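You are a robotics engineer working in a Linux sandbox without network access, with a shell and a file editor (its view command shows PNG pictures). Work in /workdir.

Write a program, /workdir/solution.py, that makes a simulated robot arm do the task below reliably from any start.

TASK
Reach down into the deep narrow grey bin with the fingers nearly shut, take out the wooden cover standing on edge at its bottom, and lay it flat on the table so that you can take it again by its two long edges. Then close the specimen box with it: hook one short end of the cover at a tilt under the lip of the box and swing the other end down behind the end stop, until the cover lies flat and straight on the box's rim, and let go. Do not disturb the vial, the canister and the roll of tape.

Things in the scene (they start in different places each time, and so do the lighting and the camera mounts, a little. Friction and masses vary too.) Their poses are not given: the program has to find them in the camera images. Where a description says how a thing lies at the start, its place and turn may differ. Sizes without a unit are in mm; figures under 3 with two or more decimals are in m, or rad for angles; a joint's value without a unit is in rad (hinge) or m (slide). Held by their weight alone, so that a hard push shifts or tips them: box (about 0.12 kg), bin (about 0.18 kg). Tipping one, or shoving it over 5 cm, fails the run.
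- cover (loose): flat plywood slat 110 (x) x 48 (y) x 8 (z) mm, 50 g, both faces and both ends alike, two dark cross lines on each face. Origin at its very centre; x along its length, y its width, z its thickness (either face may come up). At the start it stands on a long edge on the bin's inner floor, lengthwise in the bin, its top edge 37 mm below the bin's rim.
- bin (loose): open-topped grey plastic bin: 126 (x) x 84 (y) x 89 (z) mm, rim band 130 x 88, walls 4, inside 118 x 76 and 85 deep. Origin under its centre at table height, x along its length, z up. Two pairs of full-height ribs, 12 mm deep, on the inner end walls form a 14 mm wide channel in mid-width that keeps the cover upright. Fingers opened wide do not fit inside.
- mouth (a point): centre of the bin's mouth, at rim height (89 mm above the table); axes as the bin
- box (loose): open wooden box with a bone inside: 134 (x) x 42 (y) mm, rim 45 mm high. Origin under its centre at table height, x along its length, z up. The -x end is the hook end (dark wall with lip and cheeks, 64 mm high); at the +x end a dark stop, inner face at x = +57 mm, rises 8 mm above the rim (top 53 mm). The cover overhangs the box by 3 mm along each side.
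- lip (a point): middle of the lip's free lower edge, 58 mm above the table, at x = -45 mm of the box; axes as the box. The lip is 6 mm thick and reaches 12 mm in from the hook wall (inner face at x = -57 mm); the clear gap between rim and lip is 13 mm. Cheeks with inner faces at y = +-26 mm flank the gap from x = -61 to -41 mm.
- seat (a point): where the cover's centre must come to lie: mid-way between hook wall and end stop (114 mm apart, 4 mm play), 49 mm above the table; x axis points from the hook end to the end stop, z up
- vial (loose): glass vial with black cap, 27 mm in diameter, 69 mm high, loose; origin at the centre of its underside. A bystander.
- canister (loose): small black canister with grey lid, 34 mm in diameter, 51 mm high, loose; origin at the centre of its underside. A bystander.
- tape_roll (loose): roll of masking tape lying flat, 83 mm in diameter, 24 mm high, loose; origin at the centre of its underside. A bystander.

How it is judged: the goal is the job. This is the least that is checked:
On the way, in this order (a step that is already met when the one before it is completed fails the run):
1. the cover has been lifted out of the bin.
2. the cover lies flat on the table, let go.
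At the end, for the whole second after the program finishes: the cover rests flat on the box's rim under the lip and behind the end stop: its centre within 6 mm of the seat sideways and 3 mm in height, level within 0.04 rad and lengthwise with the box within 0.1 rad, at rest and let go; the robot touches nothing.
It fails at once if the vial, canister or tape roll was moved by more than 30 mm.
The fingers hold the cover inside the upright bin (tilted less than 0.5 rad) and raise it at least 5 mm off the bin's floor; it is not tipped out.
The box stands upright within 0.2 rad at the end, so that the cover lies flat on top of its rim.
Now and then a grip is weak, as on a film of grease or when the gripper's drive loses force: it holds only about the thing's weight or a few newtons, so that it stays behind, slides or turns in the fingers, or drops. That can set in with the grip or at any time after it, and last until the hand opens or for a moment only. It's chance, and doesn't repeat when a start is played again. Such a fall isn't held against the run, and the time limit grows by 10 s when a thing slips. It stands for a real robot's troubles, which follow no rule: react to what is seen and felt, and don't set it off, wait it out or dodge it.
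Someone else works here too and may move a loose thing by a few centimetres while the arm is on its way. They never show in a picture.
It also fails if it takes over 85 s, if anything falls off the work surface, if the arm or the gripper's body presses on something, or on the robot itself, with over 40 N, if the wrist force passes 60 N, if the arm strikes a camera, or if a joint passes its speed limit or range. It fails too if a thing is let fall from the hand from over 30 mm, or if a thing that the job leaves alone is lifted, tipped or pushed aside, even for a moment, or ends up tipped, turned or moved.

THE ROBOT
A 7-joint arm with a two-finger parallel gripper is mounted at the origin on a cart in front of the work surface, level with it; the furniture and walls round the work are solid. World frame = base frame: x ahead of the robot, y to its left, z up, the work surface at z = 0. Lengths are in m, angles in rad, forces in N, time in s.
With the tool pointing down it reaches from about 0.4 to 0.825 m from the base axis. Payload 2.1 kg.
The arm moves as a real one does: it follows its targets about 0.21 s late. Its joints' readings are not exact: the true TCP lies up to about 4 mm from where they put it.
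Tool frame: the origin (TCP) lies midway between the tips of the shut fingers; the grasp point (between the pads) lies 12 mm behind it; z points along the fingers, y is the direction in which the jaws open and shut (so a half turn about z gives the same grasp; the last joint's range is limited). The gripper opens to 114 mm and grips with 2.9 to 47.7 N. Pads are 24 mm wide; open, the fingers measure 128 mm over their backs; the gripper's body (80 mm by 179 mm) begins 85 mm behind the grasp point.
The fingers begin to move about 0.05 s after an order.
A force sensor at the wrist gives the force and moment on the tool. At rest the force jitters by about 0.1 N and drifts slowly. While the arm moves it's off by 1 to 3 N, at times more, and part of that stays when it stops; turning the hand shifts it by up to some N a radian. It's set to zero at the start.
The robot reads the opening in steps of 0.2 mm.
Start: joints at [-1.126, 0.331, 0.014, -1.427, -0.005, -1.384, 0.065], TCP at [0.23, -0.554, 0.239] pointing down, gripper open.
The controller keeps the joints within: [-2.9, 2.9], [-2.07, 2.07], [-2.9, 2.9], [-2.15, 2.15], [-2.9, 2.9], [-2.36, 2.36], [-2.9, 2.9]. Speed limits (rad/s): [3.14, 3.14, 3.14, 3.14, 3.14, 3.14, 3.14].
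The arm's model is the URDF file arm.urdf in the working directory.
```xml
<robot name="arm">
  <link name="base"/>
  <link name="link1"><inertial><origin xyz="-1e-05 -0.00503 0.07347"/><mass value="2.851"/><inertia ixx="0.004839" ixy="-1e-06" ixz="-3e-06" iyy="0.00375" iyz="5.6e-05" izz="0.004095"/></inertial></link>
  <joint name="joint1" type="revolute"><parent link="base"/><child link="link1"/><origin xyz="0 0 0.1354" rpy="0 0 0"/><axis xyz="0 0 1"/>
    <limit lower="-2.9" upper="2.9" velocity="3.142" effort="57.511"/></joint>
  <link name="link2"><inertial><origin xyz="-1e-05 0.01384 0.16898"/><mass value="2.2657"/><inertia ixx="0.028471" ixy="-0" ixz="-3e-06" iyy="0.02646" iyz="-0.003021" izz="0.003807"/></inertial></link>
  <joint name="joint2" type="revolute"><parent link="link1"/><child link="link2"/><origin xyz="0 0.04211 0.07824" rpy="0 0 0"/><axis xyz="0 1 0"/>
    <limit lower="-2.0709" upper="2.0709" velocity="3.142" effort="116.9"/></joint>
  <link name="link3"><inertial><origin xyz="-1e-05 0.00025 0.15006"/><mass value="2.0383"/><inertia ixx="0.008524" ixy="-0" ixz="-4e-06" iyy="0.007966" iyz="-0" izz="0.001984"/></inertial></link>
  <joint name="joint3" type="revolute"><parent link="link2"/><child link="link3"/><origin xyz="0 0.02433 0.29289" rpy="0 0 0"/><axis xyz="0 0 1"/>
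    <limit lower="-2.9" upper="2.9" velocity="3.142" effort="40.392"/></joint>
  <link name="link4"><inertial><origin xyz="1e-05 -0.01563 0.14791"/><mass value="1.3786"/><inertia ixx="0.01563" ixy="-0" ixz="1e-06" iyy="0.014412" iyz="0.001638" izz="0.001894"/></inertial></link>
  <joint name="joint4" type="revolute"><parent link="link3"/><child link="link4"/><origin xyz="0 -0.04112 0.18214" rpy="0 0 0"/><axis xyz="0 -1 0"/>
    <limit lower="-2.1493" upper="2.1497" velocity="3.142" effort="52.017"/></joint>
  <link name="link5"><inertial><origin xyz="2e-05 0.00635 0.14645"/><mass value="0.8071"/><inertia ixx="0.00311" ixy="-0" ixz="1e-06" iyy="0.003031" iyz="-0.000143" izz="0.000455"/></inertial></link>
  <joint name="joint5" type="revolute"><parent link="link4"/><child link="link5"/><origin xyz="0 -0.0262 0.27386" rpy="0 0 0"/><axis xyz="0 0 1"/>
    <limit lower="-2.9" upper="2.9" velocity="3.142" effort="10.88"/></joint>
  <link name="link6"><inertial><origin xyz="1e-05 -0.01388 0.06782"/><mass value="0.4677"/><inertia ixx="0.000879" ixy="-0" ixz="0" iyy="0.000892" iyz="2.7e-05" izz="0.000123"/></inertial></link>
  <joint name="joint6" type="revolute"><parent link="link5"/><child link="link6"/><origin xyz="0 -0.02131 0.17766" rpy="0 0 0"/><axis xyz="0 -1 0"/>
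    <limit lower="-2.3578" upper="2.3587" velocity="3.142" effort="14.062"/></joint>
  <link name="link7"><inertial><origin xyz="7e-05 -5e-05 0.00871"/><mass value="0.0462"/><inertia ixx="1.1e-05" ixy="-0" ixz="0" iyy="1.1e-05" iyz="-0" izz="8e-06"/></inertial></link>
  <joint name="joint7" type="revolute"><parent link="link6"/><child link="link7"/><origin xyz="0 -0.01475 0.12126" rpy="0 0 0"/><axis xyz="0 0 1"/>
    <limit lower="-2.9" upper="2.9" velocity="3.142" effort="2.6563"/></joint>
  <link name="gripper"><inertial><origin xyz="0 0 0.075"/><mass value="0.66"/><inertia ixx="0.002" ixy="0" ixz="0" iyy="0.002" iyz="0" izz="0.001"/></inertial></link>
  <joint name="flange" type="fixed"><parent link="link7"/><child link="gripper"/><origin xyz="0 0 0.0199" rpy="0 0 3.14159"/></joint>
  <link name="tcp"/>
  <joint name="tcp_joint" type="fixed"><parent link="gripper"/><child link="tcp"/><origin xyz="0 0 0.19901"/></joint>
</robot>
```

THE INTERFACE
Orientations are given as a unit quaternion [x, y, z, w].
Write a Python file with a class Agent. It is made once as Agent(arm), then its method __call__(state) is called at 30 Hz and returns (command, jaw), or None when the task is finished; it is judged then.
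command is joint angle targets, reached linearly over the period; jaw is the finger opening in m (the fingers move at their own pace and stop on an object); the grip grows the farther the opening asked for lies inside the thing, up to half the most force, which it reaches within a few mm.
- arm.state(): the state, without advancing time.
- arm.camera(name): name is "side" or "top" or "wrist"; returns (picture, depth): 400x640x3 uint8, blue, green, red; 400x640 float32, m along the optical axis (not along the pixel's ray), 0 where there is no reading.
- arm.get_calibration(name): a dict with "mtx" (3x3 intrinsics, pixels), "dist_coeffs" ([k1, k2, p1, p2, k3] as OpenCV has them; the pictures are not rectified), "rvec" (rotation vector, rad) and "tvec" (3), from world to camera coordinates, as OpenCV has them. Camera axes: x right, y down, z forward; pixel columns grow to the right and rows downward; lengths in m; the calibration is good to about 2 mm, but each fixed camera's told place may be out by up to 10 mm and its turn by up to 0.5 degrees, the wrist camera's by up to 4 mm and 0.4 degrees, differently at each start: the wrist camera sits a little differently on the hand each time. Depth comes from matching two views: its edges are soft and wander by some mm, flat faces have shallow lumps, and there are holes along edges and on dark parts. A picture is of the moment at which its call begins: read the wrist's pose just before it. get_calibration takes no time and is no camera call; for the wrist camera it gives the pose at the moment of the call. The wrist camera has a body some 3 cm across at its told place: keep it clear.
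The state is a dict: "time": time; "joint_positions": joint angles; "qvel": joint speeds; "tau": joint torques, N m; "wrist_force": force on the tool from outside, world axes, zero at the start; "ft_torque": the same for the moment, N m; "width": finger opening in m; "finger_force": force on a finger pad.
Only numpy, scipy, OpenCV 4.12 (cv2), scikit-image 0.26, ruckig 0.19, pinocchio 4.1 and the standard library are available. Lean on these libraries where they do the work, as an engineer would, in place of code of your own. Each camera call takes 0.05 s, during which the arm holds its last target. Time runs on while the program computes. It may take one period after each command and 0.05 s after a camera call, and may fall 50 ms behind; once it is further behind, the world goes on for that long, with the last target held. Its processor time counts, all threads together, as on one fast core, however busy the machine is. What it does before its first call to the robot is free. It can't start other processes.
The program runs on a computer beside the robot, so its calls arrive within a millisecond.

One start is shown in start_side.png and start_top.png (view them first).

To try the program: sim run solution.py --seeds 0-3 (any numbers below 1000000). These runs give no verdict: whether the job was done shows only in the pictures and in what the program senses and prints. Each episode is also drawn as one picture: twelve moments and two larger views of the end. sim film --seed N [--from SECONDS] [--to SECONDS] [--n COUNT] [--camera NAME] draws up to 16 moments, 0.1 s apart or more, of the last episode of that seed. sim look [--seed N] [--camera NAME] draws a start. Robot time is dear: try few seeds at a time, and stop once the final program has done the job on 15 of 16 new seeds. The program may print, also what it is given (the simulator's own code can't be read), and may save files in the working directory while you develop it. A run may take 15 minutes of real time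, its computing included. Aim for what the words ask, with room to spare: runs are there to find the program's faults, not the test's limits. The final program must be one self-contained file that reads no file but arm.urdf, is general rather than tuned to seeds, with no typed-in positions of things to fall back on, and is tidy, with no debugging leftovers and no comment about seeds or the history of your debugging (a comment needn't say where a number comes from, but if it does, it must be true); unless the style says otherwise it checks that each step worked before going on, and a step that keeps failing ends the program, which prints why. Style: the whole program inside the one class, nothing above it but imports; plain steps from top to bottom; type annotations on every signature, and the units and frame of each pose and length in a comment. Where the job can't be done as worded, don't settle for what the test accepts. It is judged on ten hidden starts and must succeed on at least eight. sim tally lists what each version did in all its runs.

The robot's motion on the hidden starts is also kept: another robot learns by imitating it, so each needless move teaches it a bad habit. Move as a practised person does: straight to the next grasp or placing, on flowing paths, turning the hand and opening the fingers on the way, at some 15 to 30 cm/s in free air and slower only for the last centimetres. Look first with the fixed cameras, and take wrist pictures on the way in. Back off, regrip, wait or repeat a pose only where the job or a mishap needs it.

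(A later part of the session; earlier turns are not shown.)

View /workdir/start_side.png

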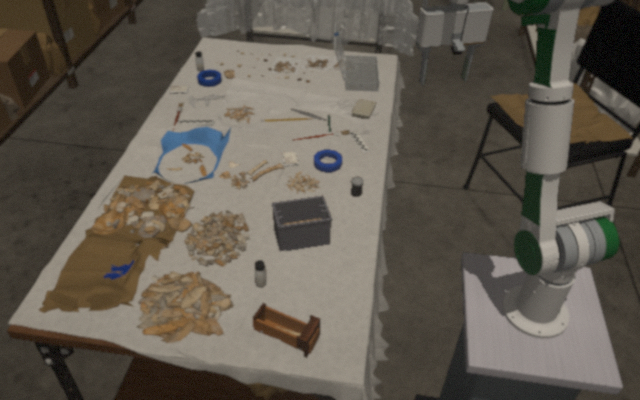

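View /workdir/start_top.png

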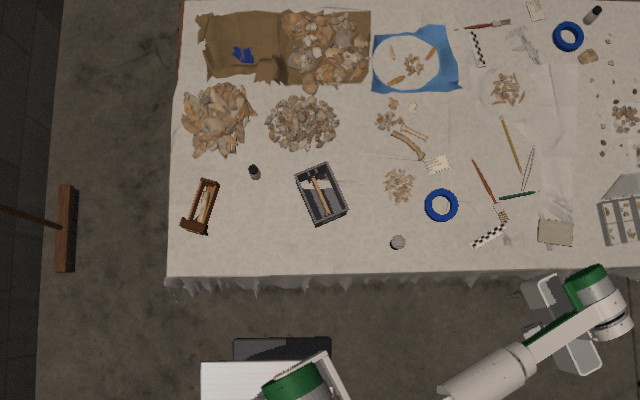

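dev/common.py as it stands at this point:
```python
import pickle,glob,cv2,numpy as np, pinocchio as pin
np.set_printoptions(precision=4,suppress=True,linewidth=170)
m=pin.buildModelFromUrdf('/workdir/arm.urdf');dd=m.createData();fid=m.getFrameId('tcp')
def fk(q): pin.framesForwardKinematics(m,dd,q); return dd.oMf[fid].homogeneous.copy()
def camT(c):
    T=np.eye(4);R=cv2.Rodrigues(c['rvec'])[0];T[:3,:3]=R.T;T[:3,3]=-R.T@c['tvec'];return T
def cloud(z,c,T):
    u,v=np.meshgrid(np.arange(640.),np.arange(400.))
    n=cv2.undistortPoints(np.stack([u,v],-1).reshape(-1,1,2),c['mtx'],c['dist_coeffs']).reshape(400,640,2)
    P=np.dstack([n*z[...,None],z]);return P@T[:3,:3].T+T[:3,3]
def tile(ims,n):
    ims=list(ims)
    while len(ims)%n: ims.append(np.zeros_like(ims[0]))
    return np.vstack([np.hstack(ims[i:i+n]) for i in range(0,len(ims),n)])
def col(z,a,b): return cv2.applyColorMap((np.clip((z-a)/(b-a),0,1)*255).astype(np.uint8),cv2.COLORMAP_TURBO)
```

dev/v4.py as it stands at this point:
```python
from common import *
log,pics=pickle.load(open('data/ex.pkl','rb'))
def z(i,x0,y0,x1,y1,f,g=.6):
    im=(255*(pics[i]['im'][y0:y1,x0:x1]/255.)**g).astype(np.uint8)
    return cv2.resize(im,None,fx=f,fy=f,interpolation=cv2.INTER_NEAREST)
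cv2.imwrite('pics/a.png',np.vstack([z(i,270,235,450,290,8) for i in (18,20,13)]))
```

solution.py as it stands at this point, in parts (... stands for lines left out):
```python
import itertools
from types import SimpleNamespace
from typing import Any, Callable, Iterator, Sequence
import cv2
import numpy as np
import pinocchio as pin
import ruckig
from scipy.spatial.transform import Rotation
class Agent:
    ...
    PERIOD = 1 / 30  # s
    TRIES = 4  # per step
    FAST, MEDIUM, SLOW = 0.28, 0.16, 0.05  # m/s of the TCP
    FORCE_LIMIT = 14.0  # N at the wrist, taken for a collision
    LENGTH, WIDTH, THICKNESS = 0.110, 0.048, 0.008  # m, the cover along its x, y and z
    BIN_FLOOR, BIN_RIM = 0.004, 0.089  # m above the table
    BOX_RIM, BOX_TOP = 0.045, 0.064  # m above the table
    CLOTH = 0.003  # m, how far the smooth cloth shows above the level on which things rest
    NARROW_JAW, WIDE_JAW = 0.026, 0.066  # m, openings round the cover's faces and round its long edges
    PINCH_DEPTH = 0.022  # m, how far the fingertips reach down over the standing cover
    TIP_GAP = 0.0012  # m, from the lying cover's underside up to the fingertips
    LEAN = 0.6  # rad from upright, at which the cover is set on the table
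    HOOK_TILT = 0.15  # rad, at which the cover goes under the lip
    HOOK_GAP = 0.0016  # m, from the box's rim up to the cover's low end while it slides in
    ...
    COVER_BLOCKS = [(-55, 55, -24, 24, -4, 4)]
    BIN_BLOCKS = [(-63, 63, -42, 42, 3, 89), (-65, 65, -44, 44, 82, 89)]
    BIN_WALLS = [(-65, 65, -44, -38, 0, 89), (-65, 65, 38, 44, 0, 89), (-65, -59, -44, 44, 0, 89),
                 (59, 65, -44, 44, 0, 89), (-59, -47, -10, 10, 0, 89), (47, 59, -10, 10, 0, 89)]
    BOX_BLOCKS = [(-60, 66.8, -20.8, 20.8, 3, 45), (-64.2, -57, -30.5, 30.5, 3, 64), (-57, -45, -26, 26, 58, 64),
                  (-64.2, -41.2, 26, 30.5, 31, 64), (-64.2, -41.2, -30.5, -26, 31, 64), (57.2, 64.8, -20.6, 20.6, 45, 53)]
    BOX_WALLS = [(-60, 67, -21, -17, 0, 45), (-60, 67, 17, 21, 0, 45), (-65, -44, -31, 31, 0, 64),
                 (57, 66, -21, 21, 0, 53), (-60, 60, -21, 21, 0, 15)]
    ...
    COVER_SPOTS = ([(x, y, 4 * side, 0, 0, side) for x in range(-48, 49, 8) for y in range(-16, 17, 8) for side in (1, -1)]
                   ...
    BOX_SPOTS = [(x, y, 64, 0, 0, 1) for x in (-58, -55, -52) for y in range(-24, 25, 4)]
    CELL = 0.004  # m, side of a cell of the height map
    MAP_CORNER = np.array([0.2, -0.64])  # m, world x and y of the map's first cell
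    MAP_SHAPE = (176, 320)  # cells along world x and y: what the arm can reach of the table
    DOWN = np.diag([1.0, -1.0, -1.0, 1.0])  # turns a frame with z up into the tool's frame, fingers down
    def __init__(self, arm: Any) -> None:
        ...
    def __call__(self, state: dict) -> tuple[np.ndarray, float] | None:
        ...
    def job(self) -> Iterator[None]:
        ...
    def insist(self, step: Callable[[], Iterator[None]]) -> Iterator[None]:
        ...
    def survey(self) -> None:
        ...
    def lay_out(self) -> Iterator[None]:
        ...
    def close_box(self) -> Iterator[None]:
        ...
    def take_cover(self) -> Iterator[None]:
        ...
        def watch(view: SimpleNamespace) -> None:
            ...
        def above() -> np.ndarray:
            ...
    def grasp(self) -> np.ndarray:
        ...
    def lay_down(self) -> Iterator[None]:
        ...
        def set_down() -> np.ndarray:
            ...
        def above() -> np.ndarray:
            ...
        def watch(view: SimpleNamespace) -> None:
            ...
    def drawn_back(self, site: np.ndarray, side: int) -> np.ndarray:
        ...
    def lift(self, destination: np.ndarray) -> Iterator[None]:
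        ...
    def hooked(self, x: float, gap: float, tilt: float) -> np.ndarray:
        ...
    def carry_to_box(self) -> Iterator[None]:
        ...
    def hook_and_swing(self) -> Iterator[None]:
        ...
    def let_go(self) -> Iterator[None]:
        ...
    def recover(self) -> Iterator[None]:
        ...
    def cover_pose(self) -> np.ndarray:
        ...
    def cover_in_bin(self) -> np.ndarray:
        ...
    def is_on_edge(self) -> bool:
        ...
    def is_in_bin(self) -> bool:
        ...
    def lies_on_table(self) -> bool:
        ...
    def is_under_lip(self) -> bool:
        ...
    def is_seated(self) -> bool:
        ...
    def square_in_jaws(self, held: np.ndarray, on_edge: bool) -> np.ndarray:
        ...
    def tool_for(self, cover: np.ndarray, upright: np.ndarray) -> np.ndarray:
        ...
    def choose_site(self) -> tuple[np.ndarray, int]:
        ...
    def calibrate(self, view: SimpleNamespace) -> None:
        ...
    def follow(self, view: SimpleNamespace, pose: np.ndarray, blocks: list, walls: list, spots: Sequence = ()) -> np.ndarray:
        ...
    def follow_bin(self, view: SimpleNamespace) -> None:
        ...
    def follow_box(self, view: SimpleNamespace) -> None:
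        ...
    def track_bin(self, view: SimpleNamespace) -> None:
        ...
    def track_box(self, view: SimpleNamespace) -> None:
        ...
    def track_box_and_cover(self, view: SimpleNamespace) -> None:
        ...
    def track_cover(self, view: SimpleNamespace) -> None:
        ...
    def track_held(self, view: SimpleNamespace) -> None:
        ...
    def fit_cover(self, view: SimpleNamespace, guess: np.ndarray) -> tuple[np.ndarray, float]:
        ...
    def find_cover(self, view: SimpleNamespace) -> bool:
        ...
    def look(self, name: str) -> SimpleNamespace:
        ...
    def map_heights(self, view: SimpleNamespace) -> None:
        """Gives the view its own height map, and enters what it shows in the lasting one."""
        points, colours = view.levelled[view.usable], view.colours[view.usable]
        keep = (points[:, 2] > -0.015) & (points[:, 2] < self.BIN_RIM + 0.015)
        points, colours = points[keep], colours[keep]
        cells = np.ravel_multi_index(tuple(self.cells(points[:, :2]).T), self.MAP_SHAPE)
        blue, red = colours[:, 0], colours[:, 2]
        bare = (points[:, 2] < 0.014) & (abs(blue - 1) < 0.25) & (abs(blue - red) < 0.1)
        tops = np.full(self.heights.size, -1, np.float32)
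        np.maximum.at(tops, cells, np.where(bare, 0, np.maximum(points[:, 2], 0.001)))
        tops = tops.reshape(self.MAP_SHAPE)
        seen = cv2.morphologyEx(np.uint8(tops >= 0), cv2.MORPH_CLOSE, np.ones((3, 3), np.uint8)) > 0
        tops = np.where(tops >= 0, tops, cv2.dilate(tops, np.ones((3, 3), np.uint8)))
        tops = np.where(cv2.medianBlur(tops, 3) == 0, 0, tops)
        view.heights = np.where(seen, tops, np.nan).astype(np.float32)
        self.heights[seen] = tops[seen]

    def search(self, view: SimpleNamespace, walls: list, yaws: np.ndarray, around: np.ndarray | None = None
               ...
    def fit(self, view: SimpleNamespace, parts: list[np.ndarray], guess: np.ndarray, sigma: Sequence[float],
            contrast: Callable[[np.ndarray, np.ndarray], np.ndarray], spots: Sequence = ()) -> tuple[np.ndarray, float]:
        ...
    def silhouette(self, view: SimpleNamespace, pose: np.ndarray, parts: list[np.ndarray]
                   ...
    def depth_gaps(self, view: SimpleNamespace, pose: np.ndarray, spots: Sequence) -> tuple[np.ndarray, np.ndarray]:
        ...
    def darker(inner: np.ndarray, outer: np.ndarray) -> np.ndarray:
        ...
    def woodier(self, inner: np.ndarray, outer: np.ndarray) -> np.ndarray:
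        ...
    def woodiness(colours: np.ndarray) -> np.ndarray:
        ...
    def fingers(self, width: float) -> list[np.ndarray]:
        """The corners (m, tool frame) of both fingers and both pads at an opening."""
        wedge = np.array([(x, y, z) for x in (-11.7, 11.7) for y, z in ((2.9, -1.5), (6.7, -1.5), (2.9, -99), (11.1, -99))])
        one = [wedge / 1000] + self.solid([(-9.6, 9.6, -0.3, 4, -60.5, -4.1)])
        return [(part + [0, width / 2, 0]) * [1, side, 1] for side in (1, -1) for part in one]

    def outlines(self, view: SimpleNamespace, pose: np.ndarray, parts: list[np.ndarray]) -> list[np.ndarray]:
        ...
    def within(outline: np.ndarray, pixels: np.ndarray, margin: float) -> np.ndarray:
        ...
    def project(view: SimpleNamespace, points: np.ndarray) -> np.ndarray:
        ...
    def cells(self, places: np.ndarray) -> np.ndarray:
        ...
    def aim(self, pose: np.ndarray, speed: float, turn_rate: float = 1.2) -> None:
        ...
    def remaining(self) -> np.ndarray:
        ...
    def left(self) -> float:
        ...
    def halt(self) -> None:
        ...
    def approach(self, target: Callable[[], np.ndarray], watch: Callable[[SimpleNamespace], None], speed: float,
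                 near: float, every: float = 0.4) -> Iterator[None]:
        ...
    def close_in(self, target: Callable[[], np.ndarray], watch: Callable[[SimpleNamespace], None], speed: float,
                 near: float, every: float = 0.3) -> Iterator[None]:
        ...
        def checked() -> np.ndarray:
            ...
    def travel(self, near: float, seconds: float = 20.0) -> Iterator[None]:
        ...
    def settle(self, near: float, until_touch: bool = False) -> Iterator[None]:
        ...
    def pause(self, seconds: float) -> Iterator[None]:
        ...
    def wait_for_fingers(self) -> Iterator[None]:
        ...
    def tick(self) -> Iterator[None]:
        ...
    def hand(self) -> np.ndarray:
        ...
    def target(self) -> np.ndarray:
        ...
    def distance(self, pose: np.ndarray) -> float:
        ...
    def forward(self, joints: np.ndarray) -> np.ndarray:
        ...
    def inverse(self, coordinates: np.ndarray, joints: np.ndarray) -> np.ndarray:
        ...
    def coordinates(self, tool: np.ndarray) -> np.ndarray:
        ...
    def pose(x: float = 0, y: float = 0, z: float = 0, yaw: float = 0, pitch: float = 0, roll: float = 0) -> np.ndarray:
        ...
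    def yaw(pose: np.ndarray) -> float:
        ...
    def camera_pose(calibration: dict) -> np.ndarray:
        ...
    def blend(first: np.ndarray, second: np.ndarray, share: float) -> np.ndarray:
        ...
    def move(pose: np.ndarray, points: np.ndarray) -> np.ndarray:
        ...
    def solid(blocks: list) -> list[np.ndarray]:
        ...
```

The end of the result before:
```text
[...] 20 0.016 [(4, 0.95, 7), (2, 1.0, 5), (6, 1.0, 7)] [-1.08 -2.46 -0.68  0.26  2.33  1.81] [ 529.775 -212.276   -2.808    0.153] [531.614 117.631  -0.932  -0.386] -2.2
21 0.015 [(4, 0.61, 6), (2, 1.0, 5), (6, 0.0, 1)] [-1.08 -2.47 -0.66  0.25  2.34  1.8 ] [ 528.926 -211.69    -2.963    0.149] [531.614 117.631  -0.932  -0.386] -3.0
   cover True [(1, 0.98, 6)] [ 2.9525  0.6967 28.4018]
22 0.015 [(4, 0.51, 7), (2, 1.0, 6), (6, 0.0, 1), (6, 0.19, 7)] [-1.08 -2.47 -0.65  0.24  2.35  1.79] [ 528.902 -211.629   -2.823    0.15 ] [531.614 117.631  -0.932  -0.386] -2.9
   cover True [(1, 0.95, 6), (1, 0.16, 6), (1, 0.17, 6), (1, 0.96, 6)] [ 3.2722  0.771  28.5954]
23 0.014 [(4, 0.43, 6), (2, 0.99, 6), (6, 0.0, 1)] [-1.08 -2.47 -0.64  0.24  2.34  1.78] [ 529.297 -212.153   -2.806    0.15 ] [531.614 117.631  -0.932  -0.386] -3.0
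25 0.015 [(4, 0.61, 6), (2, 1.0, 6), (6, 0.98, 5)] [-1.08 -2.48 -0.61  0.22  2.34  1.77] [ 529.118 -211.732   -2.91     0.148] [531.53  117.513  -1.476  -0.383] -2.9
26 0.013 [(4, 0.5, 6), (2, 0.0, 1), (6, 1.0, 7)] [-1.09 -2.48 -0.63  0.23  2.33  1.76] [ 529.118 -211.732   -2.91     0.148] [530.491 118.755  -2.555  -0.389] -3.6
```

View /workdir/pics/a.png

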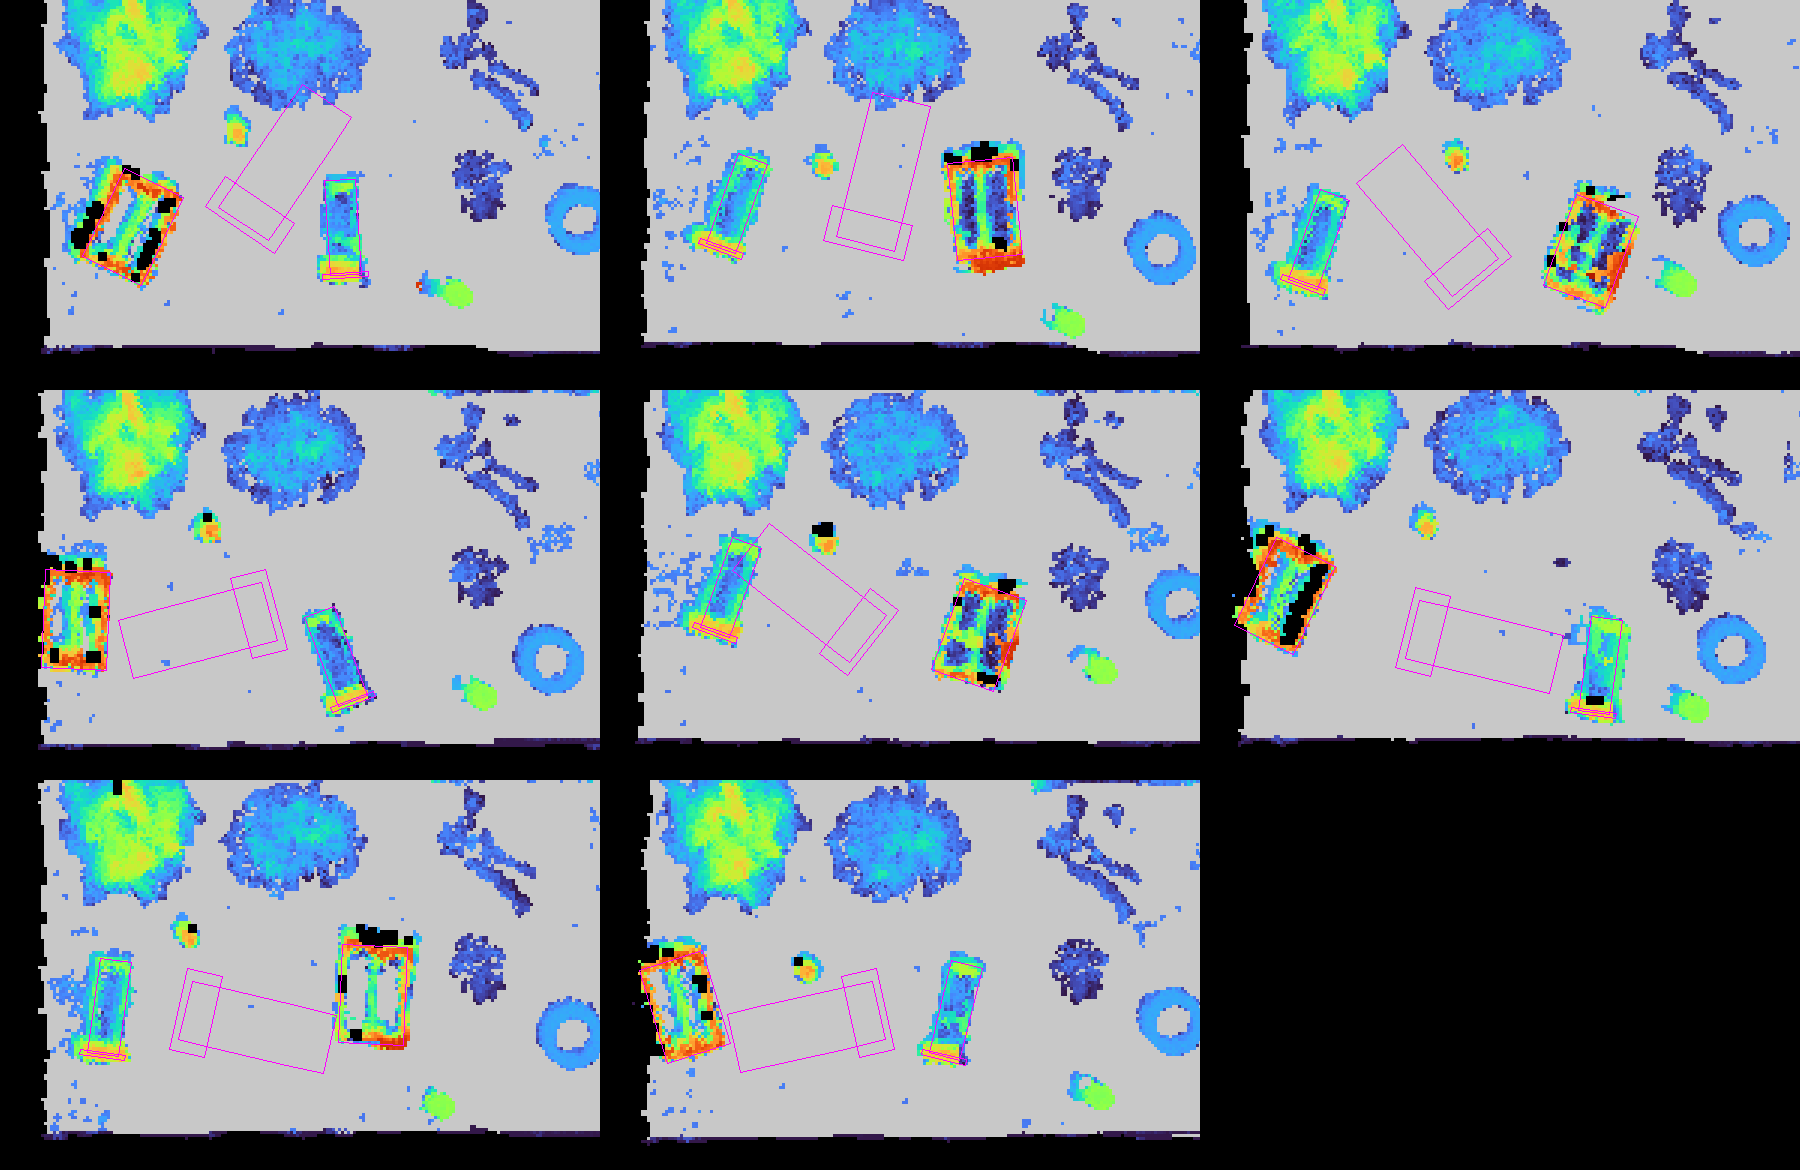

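```bash
cd /workdir; sed -i 's/((2.9, -1.5), (6.7, -1.5), (2.9, -99), (11.1, -99))/((2.9, -0.5), (6.8, -0.5), (2.9, -99), (10.9, -99))/; s/bare = (points\[:, 2\] < 0.014)/bare = (points[:, 2] < 0.022)/; s/for x in (-11.7, 11.7)/for x in (-11.7, 11.7)/' solution.py
cat > dev/hook.py <<'E'

import pickle, time, traceback
Base = Agent
class Rec:
    def __init__(s, arm, pics): s.arm=arm; s.pics=pics
    def state(s): return s.arm.state()
    def get_calibration(s,n): return s.arm.get_calibration(n)
    def camera(s,n):
        st=s.arm.state();c=s.arm.get_calibration(n);im,z=s.arm.camera(n)
        s.pics.append(dict(n=n,s=st,c=c,im=im,z=z,fits=[]));return im,z
class Agent(Base):
    def __init__(s, arm):
        s.pics=[];s.log=[];s.ev=[]
        super().__init__(Rec(arm,s.pics))
        s.tag='%05d'%(int(abs(arm.get_calibration('top')['tvec'].sum())*1e7)%100000)
        for n in 'take_cover lay_down lift carry_to_box hook_and_swing let_go recover'.split():
            setattr(s,n,s.wrap(n,getattr(s,n)))
    def wrap(s,n,f):
        def g(*a):
            s.ev.append((round(s.state['time'],1),n));return (yield from f(*a))
        return g
    def look(s,n):
        if s.pics: s.snap()
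        v=super().look(n);s.pics[-1].update(camera=v.camera,table=s.table,mount=s.mount,blockers=v.blockers,phase=s.ev[-1][1] if s.ev else '');return v
    def snap(s): s.pics[-1].setdefault('after',dict(bin=s.bin,box=s.box,cover=s.cover,held=s.held,mount=s.mount,heights=s.heights.copy() if s.pics[-1]['n']=='top' else None))
    def choose_site(s):
        r=super().choose_site();s.pics[-1]['site']=r;return r
    def fit(s,view,parts,guess,*a):
        p,q=super().fit(view,parts,guess,*a);s.pics[-1]['fits'].append((parts,np.linalg.inv(view.camera)@p,q));return p,q
    def __call__(s,st):
        try: r=super().__call__(st)
        except Exception: traceback.print_exc();print(traceback.format_exc());r=None
        if s.pics: s.snap()
        s.log.append((st,s.joints.copy(),s.jaw))
        if r is None or (len(s.log)%300==0 and len(s.log)>1500):
            pickle.dump((s.log,s.pics,s.ev),open(f'/workdir/data/r{s.tag}.pkl','wb'))
        if r is None:
            print(s.tag,' '.join(f'{t}:{n}' for t,n in s.ev))
            if s.cover is not None and s.box is not None:
                c=np.linalg.inv(s.box)@s.cover;print('seat mm',((c[:3,3]-[0,0,.049])*1000).round(1),'tilt',c[:2,2].round(3),'yaw',round(c[1,0],3),'mount',(pin.log6(np.linalg.inv(s.told_mount)@s.mount).vector*1000).round(1))
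        return r
E
cat > dev/run.sh <<'E'
cd /workdir; cat solution.py dev/hook.py > dev/traced.py; sim run dev/traced.py --seeds $1
E
cat > dev/show.py <<'E'
from common import *
import sys
tag=sys.argv[1];log,pics,ev=pickle.load(open(f'data/r{tag}.pkl','rb'))
t0,t1=(float(sys.argv[2]),float(sys.argv[3])) if len(sys.argv)>3 else (0,99)
def xyy(T): return None if T is None else np.r_[T[:3,3]*1000,np.arctan2(T[1,0],T[0,0])*1000].round(1)
ims=[]
for i,p in enumerate(pics):
    t=p['s']['time']
    if not t0<=t<=t1: continue
    a=p['after'];h=a['held'];c=a['cover']
    print(i,f"{t:.2f}",p['n'][0],p['phase'][:9],'tcp',(fk(p['s']['joint_positions'])[:3,3]*1000).round(),'tab',round(p['table']*1000,1),[(len(f[0]),round(f[2],2)) for f in p['fits']][:9],'bin',xyy(a['bin']) if t<6 else '','box',xyy(a['box']),*(('held',(h[:3,3]*1000).round(1),round(h[2,0],3)) if h is not None else ('cov',xyy(c),c[2,:2].round(3) if c is not None else '')))
    K=p['c']['mtx'];im=cv2.undistort(p['im'],K,p['c']['dist_coeffs']);im=(255*(im/255)**.75).astype(np.uint8)
    for parts,T,q in p['fits']:
        if q<.4: continue
        for P in parts:
            Q=P@T[:3,:3].T+T[:3,3];u=Q[:,:2]/Q[:,2:]*K[0,0]+K[:2,2];cv2.polylines(im,[cv2.convexHull(np.int32(u*16))],True,(0,255,0) if q>.6 else (0,0,255),1,cv2.LINE_AA,4)
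    cv2.putText(im,f"{i} {t:.2f} {p['phase']}",(5,20),0,.7,(0,0,255),2);ims.append(im)
if len(ims)>12: ims=[cv2.resize(i,None,fx=.6,fy=.6,interpolation=cv2.INTER_AREA) for i in ims]
cv2.imwrite('pics/a.png',tile(ims,5 if len(ims)>12 else 3))
E
bash dev/run.sh 0-1
```

```text
seed 0: stopped at 31.88 s: the program stopped with an error, or used up its computing time (31.88 s, 2.0 s of it while the program computed)
  peaks (forces smoothed over 0.04 s; joint_speed as a share of its limit): {'wrist_N': 6.88, 'joint_speed': 0.62}
  printed:
    Traceback (most recent call last):
      File "/workdir/dev/traced.py", line 971, in __call__
        pickle.dump((s.log,s.pics,s.ev),open(f'/workdir/data/r{s.tag}.pkl','wb'))
        ~~~~~~~~~~~^^^^^^^^^^^^^^^^^^^^^^^^^^^^^^^^^^^^^^^^^^^^^^^^^^^^^^^^^^^^^^
    OSError: [Errno 27] File too large
    15.4 s, close_box: the cover is not seated
    21.4 s, close_box: the cover is not seated
    26.6 s, close_box: the cover is not seated
    31.8 s, close_box: the cover is not seated
    Giving up: close_box failed 4 times, last because the cover is not seated.
seed 1: ran (23.92 s, 1.34 s of it while the program computed)
  peaks (forces smoothed over 0.04 s; joint_speed as a share of its limit): {'wrist_N': 5.18, 'joint_speed': 0.65}
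  printed:
    16.4 s, close_box: the cover is not seated
    The box is closed.
    12377 0.0:take_cover 5.6:lay_down 5.6:lift 10.6:take_cover 11.8:carry_to_box 11.8:lift 14.1:hook_and_swing 15.4:let_go 16.4:recover 17.6:take_cover 19.6:hook_and_swing 21.4:let_go
    seat mm [ 0.9  0.5 -1.3] tilt [0.003 0.002] yaw 0.0 mount [ 3.  -1.8 -0.5  1.   0.7  0.3]
seed 0 drawn, picture: /workdir/pics/film_11_0.png
seed 1 drawn, picture: /workdir/pics/film_11_1.png
2 run
```

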